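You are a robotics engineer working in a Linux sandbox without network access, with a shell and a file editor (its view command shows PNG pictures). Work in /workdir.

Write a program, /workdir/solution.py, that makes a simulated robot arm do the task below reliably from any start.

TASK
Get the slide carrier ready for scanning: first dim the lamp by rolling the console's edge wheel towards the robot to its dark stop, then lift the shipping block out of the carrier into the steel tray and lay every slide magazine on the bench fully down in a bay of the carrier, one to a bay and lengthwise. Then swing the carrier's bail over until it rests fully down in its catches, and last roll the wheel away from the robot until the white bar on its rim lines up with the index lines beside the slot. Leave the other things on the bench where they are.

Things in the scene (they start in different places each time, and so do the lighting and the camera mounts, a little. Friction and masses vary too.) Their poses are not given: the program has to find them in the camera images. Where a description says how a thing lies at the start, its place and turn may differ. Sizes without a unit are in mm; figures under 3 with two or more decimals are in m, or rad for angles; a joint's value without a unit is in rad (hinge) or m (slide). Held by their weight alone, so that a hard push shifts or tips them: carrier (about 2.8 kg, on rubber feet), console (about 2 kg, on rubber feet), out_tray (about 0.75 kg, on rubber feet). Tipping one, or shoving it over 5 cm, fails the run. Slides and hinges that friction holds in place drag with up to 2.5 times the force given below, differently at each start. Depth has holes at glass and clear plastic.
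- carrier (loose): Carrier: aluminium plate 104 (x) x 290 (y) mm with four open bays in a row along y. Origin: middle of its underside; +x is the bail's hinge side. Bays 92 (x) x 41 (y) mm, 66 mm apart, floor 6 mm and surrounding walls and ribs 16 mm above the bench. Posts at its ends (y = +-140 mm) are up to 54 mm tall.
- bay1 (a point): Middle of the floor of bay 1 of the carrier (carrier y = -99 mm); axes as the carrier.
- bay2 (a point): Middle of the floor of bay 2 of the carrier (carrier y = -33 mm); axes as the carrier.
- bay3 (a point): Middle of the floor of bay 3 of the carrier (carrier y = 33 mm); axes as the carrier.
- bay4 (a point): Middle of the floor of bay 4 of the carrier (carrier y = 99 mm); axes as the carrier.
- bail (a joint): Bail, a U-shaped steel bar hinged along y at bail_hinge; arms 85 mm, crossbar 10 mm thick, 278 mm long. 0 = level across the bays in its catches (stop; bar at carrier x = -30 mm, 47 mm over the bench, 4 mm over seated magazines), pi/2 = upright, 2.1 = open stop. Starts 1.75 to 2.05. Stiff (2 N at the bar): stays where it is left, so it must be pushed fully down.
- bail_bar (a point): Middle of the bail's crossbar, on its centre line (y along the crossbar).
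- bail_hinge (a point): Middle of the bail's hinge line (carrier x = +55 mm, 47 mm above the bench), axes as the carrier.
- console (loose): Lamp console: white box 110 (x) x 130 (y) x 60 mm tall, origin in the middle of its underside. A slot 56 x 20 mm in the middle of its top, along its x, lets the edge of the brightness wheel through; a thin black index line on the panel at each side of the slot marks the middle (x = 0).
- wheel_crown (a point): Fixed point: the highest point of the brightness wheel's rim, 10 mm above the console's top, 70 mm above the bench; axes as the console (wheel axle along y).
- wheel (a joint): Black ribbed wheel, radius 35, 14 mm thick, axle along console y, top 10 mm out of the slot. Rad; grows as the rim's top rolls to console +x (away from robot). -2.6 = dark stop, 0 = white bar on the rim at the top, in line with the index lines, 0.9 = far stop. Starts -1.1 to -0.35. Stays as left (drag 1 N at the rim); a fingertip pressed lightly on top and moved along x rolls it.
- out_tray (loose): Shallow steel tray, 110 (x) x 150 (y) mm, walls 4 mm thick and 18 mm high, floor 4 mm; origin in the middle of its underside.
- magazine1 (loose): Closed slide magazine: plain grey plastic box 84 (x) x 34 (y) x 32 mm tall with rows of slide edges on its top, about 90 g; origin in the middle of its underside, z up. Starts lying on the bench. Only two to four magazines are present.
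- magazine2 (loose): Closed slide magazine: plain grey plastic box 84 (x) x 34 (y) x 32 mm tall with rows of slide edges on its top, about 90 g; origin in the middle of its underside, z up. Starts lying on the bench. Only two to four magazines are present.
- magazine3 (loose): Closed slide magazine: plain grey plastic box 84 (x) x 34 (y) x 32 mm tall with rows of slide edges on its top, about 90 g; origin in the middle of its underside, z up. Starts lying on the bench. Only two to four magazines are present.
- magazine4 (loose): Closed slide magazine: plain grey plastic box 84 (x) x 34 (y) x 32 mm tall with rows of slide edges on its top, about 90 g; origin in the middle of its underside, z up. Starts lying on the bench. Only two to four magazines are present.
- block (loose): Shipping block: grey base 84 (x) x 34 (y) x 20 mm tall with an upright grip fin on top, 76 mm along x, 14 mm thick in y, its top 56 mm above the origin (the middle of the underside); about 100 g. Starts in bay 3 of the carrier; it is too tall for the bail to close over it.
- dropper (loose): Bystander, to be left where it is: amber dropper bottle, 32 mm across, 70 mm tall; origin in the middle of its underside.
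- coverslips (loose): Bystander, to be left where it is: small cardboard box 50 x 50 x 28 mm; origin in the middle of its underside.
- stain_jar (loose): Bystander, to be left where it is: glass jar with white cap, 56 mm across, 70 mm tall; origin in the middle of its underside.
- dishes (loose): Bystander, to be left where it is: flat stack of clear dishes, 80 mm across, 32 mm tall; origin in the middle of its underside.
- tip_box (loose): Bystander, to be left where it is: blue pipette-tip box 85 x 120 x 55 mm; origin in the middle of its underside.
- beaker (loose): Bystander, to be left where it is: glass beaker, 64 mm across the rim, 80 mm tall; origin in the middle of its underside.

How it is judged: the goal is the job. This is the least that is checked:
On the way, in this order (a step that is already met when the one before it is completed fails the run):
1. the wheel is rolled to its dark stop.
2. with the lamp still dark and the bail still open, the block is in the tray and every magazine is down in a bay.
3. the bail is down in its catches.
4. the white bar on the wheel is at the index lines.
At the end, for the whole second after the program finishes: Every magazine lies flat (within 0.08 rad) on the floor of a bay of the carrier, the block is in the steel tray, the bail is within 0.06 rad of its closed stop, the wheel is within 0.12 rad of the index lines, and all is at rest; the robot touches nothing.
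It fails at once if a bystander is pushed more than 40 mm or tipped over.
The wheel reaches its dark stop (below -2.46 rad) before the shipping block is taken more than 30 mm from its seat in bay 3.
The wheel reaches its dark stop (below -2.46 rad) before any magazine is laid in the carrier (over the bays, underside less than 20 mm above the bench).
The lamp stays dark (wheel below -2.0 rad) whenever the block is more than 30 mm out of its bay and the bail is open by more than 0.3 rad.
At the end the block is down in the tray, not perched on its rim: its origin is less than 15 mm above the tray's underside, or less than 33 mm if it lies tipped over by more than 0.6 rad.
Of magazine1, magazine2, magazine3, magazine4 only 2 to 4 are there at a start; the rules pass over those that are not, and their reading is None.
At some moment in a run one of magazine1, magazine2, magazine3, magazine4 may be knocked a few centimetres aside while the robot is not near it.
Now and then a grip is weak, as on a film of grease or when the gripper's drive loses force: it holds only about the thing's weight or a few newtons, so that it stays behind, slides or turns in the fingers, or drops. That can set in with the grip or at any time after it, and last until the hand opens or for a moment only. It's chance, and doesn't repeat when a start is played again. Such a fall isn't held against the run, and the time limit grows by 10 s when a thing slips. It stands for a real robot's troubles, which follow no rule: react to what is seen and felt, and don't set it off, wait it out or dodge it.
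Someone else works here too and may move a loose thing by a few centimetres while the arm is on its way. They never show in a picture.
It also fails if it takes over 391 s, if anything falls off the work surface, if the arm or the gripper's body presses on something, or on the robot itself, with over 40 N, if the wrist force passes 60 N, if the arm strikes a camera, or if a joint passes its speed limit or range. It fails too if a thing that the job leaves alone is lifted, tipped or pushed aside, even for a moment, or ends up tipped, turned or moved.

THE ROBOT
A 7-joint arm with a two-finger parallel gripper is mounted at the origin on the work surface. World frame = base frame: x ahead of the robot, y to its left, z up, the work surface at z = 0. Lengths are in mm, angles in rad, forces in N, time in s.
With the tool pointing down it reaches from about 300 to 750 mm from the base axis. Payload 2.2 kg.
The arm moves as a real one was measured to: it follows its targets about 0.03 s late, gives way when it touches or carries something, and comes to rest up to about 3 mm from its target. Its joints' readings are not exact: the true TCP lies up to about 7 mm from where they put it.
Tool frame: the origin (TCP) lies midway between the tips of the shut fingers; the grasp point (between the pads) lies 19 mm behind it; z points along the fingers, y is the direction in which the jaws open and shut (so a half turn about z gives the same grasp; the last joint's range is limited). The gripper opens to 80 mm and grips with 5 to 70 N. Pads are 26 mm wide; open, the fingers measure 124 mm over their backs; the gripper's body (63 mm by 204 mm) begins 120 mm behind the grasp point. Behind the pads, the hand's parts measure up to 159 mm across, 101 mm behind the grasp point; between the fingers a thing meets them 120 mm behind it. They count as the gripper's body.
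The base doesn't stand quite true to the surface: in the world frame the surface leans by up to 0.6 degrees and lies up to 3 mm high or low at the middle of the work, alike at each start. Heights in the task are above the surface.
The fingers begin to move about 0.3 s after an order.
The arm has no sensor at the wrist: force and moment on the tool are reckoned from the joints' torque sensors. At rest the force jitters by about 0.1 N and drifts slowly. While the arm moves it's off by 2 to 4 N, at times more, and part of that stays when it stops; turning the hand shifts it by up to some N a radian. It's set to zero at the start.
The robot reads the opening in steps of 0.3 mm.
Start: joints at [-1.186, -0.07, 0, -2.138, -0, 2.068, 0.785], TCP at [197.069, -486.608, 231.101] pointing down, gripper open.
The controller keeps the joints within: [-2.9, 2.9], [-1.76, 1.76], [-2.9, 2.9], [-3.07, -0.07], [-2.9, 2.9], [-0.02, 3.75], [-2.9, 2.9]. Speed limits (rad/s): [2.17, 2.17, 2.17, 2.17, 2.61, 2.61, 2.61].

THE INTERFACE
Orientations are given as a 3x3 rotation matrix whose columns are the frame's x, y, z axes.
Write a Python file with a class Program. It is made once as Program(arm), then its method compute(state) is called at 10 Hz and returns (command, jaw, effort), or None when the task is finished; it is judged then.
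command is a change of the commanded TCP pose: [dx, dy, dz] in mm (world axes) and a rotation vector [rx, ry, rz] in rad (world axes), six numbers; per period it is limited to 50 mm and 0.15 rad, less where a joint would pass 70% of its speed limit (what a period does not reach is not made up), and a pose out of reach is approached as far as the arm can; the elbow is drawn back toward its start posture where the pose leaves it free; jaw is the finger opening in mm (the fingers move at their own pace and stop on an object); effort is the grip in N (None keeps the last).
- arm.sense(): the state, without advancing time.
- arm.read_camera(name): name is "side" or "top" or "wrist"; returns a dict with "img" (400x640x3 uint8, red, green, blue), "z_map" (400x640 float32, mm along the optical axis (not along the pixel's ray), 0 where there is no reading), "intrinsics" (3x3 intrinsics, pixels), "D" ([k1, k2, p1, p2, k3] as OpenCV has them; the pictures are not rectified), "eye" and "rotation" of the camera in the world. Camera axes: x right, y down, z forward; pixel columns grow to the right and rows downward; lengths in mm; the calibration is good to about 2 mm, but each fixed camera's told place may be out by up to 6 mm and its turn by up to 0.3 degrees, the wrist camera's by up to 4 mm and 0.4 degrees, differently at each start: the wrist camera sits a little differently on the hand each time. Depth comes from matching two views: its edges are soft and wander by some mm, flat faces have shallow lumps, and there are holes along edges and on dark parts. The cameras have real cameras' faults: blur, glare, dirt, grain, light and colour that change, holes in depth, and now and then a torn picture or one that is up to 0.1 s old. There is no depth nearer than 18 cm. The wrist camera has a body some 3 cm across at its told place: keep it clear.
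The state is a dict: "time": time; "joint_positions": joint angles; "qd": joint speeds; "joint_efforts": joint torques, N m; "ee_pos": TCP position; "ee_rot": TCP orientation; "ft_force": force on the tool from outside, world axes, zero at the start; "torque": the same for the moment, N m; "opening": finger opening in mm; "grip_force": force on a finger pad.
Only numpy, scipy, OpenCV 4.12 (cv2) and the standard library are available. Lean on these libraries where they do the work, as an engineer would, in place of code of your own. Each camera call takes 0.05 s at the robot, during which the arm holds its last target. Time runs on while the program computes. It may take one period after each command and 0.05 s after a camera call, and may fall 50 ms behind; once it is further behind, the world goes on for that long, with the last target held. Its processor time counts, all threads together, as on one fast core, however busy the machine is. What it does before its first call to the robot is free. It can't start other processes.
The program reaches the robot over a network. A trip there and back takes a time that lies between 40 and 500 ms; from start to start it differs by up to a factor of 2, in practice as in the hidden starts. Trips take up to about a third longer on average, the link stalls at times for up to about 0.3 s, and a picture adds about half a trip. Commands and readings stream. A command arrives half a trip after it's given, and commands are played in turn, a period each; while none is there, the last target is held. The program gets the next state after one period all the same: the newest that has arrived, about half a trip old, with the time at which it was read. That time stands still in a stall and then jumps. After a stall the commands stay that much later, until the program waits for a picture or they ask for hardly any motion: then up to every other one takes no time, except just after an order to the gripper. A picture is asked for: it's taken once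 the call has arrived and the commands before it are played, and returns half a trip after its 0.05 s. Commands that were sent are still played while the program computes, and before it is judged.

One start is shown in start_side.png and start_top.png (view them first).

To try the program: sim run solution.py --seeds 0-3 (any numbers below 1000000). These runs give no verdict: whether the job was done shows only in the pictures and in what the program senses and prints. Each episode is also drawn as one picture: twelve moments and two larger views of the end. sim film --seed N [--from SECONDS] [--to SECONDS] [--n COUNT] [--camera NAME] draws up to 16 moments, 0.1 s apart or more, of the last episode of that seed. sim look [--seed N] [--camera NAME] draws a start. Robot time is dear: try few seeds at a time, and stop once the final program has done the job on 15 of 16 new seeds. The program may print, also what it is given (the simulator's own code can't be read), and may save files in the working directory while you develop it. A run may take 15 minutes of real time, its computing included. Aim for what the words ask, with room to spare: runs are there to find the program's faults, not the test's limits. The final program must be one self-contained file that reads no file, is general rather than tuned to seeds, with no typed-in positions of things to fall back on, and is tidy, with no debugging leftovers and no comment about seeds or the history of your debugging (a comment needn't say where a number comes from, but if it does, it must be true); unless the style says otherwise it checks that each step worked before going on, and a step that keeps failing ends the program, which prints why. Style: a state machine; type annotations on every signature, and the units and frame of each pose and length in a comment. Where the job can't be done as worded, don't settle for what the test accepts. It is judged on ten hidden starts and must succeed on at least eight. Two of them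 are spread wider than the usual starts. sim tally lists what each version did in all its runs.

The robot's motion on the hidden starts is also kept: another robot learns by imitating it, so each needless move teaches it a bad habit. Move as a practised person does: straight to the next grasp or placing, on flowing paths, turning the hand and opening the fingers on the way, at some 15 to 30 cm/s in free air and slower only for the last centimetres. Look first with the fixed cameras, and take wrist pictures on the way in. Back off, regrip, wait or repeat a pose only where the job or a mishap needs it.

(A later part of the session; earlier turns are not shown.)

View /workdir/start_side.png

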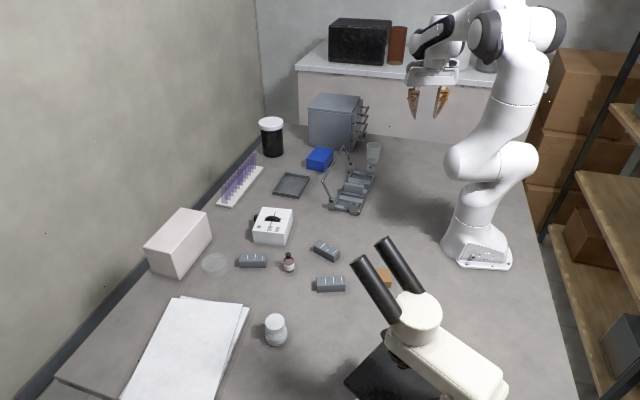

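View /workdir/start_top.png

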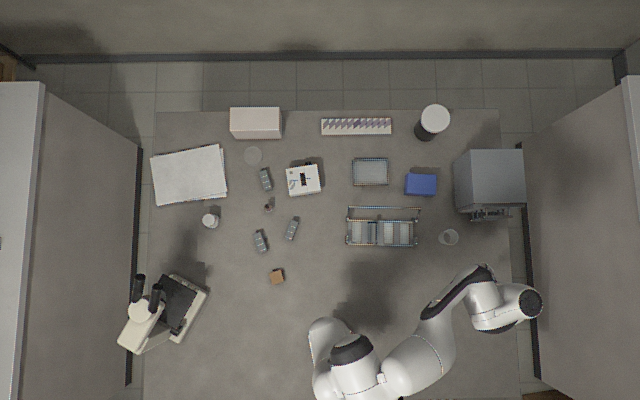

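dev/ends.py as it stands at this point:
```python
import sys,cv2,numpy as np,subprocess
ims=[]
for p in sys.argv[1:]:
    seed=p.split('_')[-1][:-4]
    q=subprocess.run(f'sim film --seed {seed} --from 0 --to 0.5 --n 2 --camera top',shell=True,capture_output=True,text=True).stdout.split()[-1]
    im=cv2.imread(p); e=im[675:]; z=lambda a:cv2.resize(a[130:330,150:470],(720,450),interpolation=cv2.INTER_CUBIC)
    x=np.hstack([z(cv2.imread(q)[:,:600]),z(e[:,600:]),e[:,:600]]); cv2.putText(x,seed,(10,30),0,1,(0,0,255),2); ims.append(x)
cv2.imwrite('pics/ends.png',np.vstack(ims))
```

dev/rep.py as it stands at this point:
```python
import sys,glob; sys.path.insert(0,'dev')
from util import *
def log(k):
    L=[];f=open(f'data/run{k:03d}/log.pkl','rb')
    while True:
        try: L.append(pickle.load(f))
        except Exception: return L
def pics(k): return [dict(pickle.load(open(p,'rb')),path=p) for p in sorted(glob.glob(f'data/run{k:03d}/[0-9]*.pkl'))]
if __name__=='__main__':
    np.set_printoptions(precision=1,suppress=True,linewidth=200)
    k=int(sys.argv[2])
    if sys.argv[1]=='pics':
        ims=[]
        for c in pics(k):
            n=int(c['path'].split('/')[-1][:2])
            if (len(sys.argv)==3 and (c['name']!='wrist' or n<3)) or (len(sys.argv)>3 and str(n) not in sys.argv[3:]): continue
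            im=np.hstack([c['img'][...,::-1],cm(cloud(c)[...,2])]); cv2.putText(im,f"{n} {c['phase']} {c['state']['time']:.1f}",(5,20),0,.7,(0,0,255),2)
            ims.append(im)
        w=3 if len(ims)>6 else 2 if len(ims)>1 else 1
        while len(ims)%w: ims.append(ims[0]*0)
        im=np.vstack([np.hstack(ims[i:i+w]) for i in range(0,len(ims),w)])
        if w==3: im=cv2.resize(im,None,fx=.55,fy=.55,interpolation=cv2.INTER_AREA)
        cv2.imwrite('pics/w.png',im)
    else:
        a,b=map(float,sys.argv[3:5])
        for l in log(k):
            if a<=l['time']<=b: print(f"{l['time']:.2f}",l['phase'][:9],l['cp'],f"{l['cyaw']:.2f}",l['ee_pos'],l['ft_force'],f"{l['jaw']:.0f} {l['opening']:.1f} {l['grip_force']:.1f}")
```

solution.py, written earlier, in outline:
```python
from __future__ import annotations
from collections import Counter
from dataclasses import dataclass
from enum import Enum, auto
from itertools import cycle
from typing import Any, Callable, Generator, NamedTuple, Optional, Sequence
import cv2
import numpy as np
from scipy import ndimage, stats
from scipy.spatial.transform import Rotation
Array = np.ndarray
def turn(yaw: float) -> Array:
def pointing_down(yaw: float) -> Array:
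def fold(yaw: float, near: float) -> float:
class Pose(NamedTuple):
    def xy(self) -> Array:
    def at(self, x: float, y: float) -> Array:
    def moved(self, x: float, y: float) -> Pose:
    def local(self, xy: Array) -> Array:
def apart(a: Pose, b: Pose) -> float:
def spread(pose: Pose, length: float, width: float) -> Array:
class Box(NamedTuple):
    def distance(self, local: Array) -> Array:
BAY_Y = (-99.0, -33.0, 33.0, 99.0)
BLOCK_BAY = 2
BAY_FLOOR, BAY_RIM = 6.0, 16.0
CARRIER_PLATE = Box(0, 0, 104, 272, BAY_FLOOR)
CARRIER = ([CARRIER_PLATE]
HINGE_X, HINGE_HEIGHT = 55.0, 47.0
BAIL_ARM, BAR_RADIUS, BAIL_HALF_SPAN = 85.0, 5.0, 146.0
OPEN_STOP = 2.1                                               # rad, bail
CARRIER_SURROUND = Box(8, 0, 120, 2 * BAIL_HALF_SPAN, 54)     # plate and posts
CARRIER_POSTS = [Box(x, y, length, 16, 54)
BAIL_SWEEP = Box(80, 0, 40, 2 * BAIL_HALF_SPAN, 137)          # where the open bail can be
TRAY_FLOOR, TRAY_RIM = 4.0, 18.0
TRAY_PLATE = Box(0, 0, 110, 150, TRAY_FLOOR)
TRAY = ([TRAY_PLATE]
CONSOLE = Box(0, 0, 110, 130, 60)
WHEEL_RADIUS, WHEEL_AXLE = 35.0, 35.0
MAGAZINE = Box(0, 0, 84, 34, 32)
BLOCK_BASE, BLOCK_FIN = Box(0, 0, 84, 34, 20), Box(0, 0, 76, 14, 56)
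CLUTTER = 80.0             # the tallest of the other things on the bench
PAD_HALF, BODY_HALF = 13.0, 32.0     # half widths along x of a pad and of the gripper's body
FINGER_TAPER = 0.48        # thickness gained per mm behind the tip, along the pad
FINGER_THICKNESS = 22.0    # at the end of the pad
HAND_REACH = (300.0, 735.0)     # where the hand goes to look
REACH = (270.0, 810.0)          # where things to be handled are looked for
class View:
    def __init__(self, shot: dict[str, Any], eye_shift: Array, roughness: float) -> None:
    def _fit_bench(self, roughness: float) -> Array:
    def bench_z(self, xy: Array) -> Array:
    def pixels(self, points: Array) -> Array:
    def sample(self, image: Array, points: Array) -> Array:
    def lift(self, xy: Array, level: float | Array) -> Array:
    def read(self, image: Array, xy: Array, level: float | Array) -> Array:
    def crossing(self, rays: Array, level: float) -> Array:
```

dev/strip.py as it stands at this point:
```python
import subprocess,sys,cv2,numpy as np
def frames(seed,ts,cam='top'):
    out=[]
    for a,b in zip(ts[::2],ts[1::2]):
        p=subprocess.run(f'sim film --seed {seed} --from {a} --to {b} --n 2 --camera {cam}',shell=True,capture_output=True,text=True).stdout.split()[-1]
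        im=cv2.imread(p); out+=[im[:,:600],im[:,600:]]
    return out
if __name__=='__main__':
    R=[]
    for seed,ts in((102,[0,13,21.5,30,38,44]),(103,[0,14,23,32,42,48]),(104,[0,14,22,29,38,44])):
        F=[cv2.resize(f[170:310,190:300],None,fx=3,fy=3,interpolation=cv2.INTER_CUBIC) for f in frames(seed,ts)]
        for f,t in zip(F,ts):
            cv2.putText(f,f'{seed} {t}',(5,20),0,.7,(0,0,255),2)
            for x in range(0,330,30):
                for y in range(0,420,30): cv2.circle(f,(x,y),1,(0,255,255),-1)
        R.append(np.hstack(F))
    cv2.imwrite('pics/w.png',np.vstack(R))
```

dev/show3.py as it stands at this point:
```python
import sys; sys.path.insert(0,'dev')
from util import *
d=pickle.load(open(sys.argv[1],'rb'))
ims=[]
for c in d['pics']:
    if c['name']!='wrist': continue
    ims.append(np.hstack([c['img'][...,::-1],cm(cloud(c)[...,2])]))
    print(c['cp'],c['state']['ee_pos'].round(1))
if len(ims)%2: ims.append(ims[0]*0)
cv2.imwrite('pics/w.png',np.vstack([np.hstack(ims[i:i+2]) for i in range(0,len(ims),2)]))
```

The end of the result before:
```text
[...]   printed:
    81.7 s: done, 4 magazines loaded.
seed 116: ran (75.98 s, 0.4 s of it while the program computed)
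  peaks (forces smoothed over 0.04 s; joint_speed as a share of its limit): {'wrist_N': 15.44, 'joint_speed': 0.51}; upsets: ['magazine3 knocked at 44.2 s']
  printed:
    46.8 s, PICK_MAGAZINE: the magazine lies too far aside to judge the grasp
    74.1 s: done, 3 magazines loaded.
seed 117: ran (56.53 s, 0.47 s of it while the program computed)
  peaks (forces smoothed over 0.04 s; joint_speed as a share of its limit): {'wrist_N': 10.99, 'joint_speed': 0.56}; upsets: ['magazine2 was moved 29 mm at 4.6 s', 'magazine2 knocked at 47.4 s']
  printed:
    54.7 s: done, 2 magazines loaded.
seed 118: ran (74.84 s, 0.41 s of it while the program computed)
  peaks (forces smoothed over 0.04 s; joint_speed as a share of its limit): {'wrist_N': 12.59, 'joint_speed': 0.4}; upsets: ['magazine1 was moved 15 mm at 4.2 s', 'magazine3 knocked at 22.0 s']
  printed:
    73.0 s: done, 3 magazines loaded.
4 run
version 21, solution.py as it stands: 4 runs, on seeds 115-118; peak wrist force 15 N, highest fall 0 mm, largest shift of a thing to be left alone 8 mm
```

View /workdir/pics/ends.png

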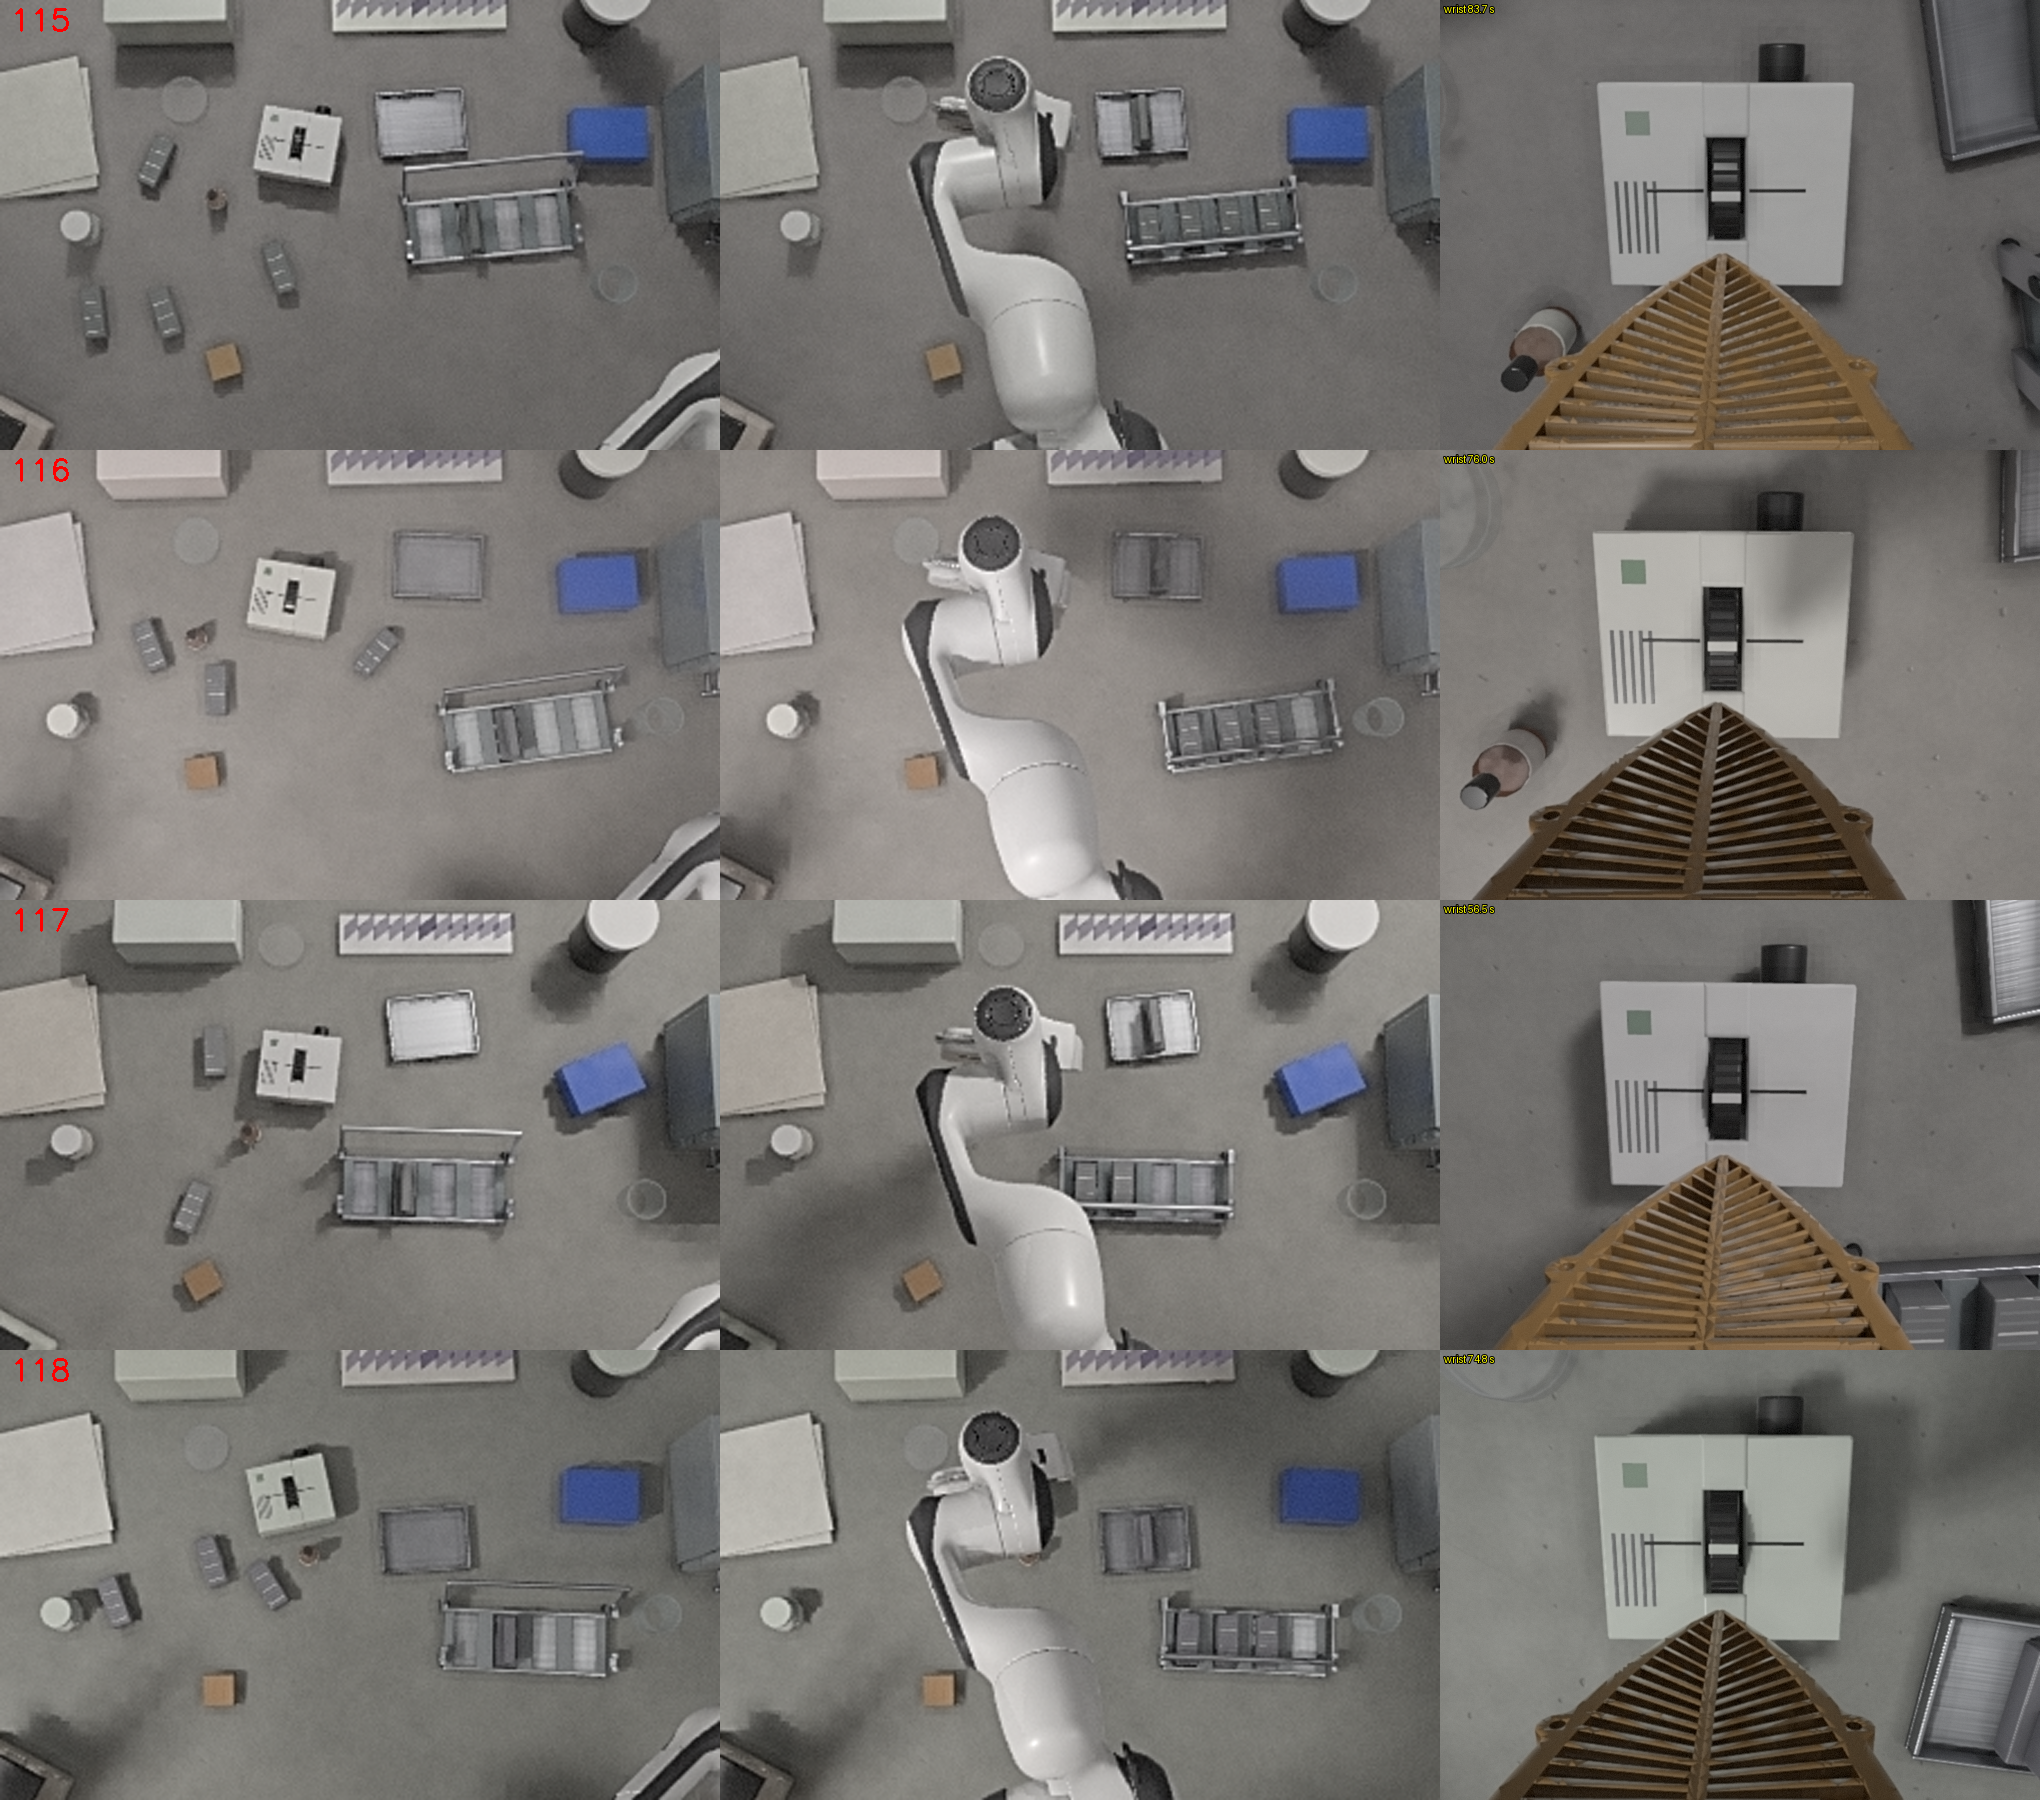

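```bash
cd /workdir && cat > dev/strip2.py <<'E'
import sys; sys.path.insert(0,'dev')
from strip import *
R=[]
for a in sys.argv[1:]:
    seed,ts=a.split(':'); ts=[float(t) for t in ts.split(',')]
    F=[cv2.resize(f[165:305,165:305],None,fx=2.6,fy=2.6,interpolation=cv2.INTER_CUBIC) for f in frames(seed,ts)]
    for f,t in zip(F,ts):
        cv2.putText(f,f'{seed} {t}',(5,20),0,.7,(0,0,255),2)
        for x in range(0,364,26):
            for y in range(0,364,26): cv2.circle(f,(x,y),1,(0,255,255),-1)
    R.append(np.hstack(F))
cv2.imwrite('pics/w.png',np.vstack(R))
E
python3 dev/strip2.py 115:0,31,32.8,42,51,66 116:0,33,43.5,44.8,55,60 117:0,15,21,30,39,43 118:0,21.5,23,34,44,58
```

View /workdir/pics/w.png

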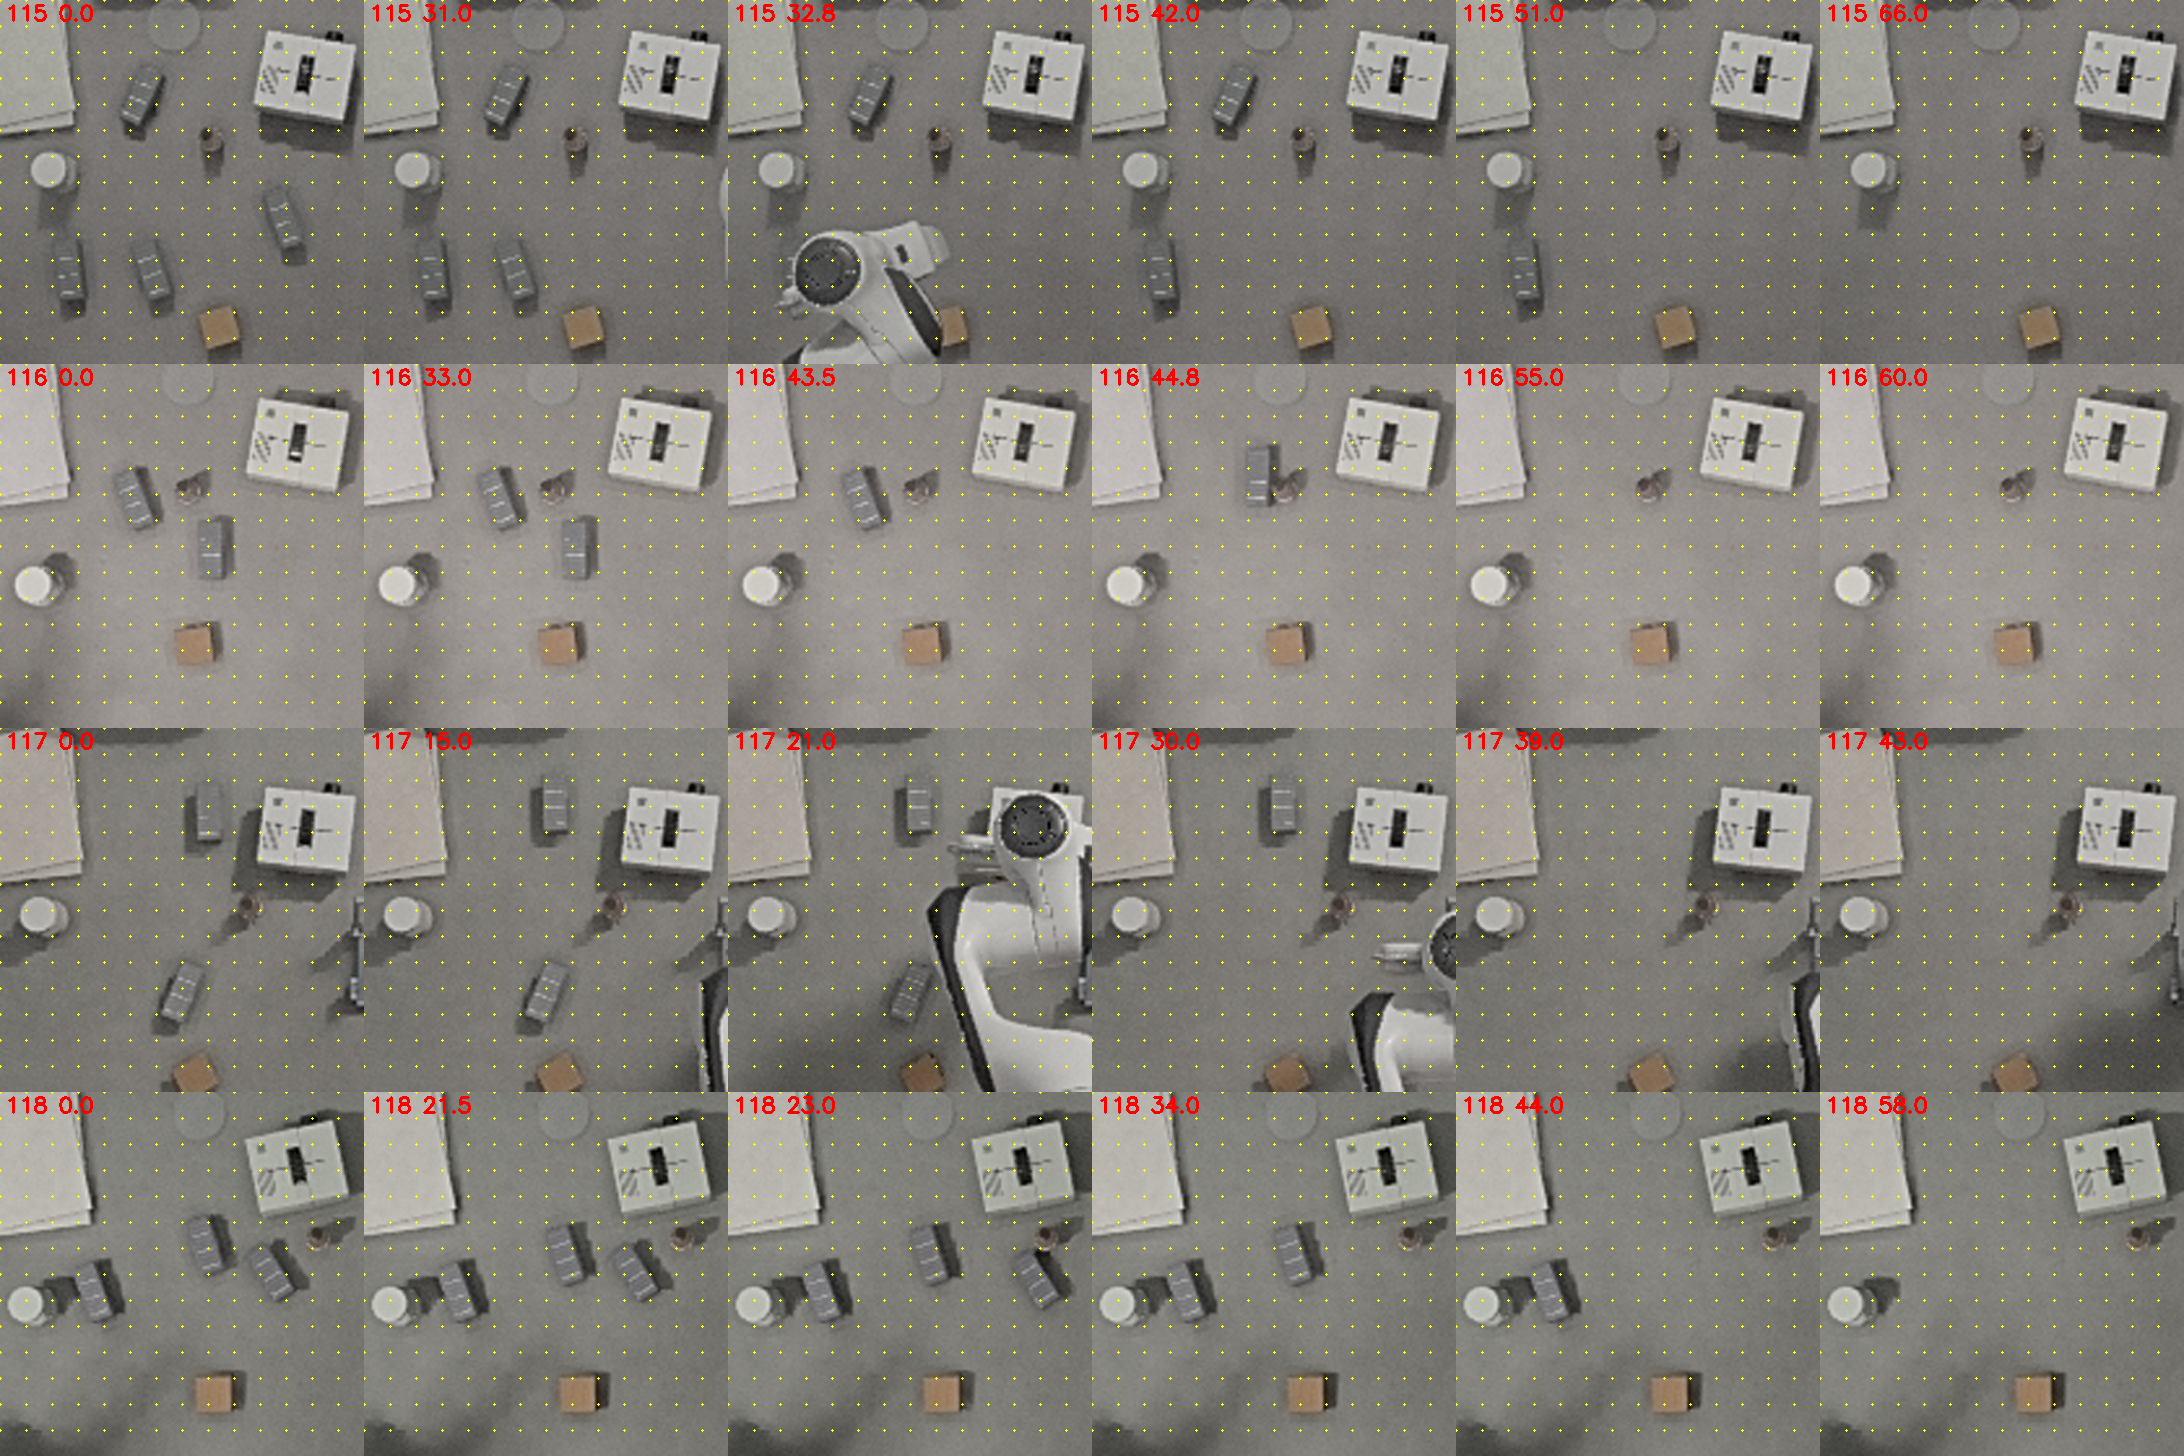

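```bash
cd /workdir && sim run solution.py --seeds 119-122 2>&1 | tee dev/runs6.txt | grep -v drawn; python3 dev/ends.py $(grep -o '/workdir/pics/film[^ ]*png' dev/runs6.txt); sim tally | tail -1
```

View /workdir/pics/ends.png

```text
seed 119: ran (74.91 s, 0.39 s of it while the program computed)
  peaks (forces smoothed over 0.04 s; joint_speed as a share of its limit): {'wrist_N': 10.8, 'joint_speed': 0.51}; upsets: ['magazine2 was moved 27 mm at 4.7 s', 'magazine3 knocked at 36.5 s']
  printed:
    72.9 s: done, 3 magazines loaded.
seed 120: ran (71.89 s, 0.39 s of it while the program computed)
  peaks (forces smoothed over 0.04 s; joint_speed as a share of its limit): {'wrist_N': 15.0, 'joint_speed': 0.48}
  printed:
    70.0 s: done, 3 magazines loaded.
seed 121: ran (63.34 s, 0.38 s of it while the program computed)
  peaks (forces smoothed over 0.04 s; joint_speed as a share of its limit): {'wrist_N': 12.58, 'joint_speed': 0.4}; upsets: ['magazine2 was moved 15 mm at 4.1 s', 'magazine2 knocked at 54.8 s']
  printed:
    61.3 s: done, 2 magazines loaded.
seed 122: ran (73.41 s, 0.45 s of it while the program computed)
  peaks (forces smoothed over 0.04 s; joint_speed as a share of its limit): {'wrist_N': 10.8, 'joint_speed': 0.47}; upsets: ['magazine2 was moved 25 mm at 6.8 s', 'magazine4 knocked at 35.3 s']
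  printed:
    17.2 s, STOW_BLOCK: the block slipped out of the fingers
    36.5 s, PICK_MAGAZINE: the magazine lies too far aside to judge the grasp
    71.7 s: done, 3 magazines loaded.
4 run
version 21, solution.py as it stands: 8 runs, on seeds 115-122; peak wrist force 15 N, highest fall 0 mm, largest shift of a thing to be left alone 8 mm
```

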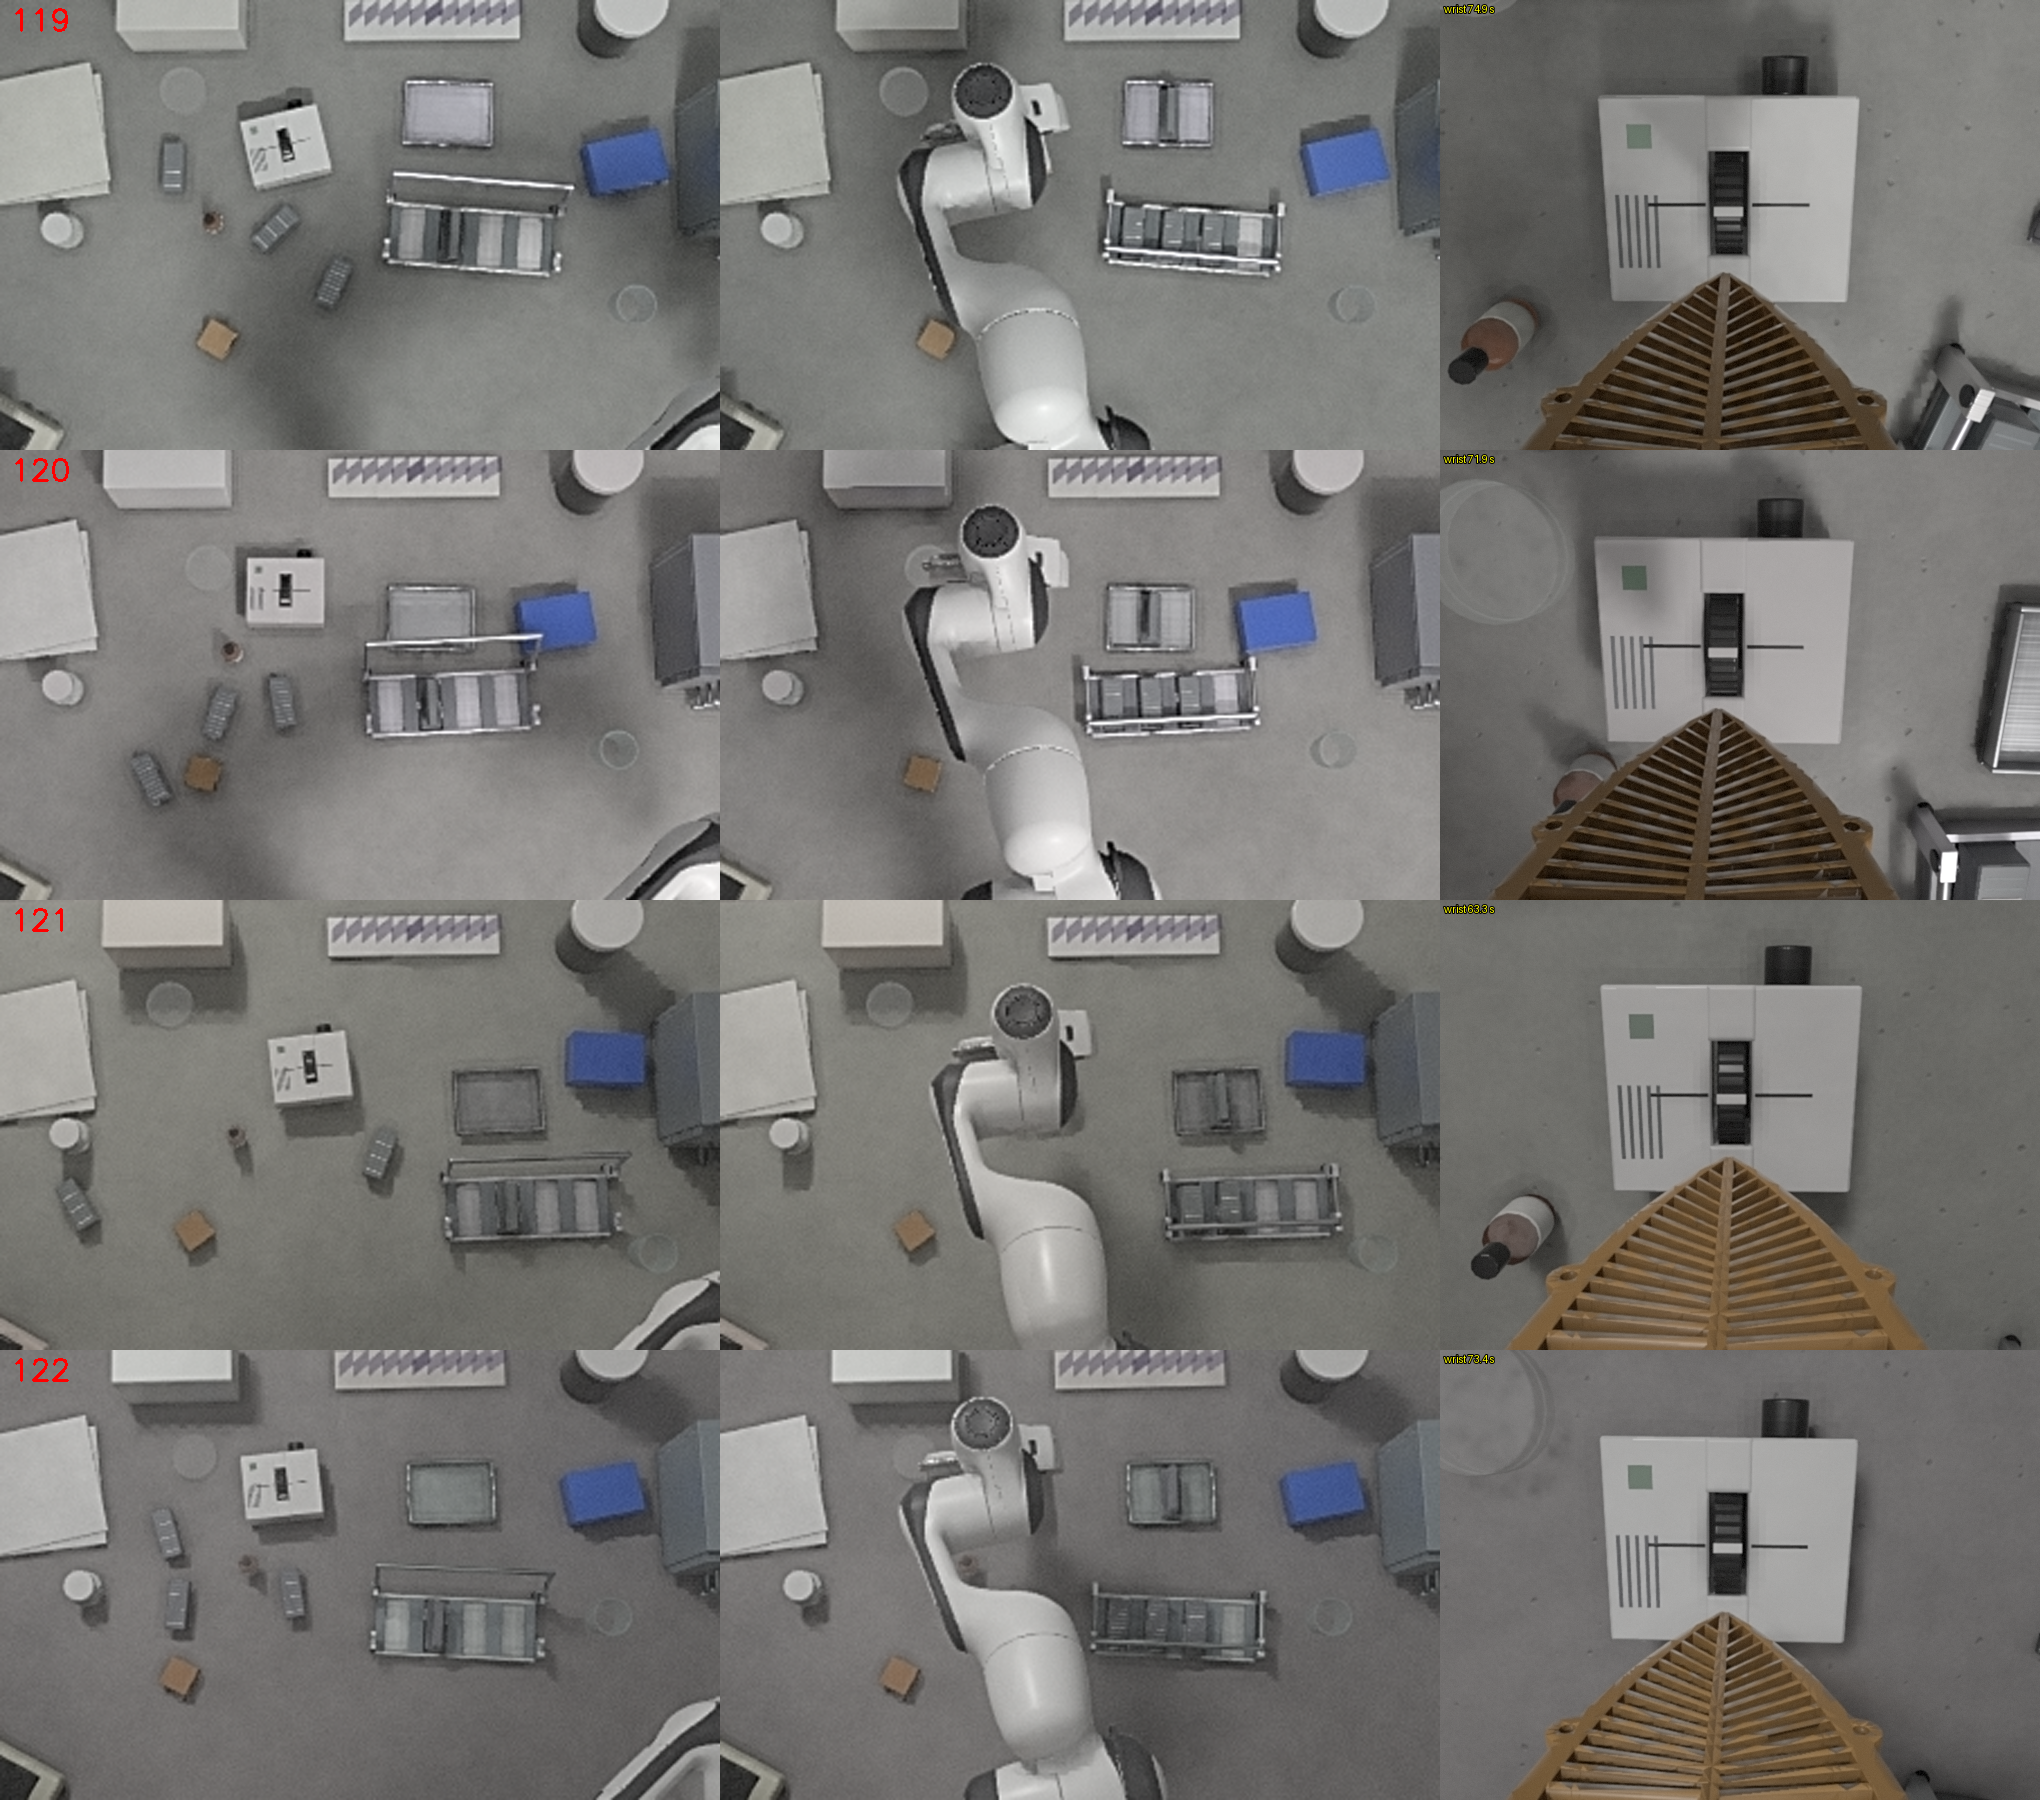

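```bash
cd /workdir && python3 - <<'E' 2>&1 | grep -v Warn
import sys; sys.path.insert(0,'dev'); sys.path.insert(0,'.')
from rep import *
from solution import *
out=[]
for k in range(37):
    d=pickle.load(open(f'data/start{k}.pkl','rb')); con,car,truth=pickle.load(open(f'data/truth{k}.pkl','rb'))
    VV=[View(d[a],np.zeros(3),6) for a in('top','side')]; tr=spot_trays(VV,car)[0]
    blk=car.local(spread(tr,84,34)); rim=car.local(spread(tr,110,150)); 
    out.append((blk[:,0].min(),rim[:,0].min(),*car.local(tr.xy),min(CARRIER_SURROUND.distance(car.local(m.xy)) for m in truth),BAIL_SWEEP.distance(car.local(con.xy)),min(BAIL_SWEEP.distance(car.local(m.xy)) for m in truth)))
A=np.array(out); np.set_printoptions(precision=0,suppress=True,linewidth=200)
print(A[np.argsort(A[:,0])][:12]); print(np.sort(A[:,5])[:6],np.sort(A[:,6])[:6])
E
p=$(sim film --seed 120 --from 17.5 --to 23.0 --n 12 --camera wrist | awk '{print $NF}'); cp $p pics/w.png
```

View /workdir/pics/w.png

```text
[[ 103.   88.  145.  -10.  181.  124.  226.]
 [ 103.   90.  145. -160.   66.   74.   98.]
 [ 108.   95.  150.  -15.  153.  140.  172.]
 [ 109.   82.  154.   14.  400.  250.  401.]
 [ 114.   99.  156.  -27.  149.  201.  163.]
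 [ 118.  103.  160.  -48.  416.  223.  415.]
 [ 119.   99.  163.    2.  327.  218.  329.]
 [ 119.   93.  164.  -49.  212.  237.  227.]
 [ 123.  110.  165.   25.  252.  230.  252.]
 [ 125.  105.  169.   55.  170.  230.  197.]
 [ 125.   98.  170.   91.  140.  107.  199.]
 [ 126.  105.  169.   30.  287.  218.  334.]]
[ 74.  82.  87. 105. 107. 109.] [52. 58. 73. 76. 77. 78.]
```

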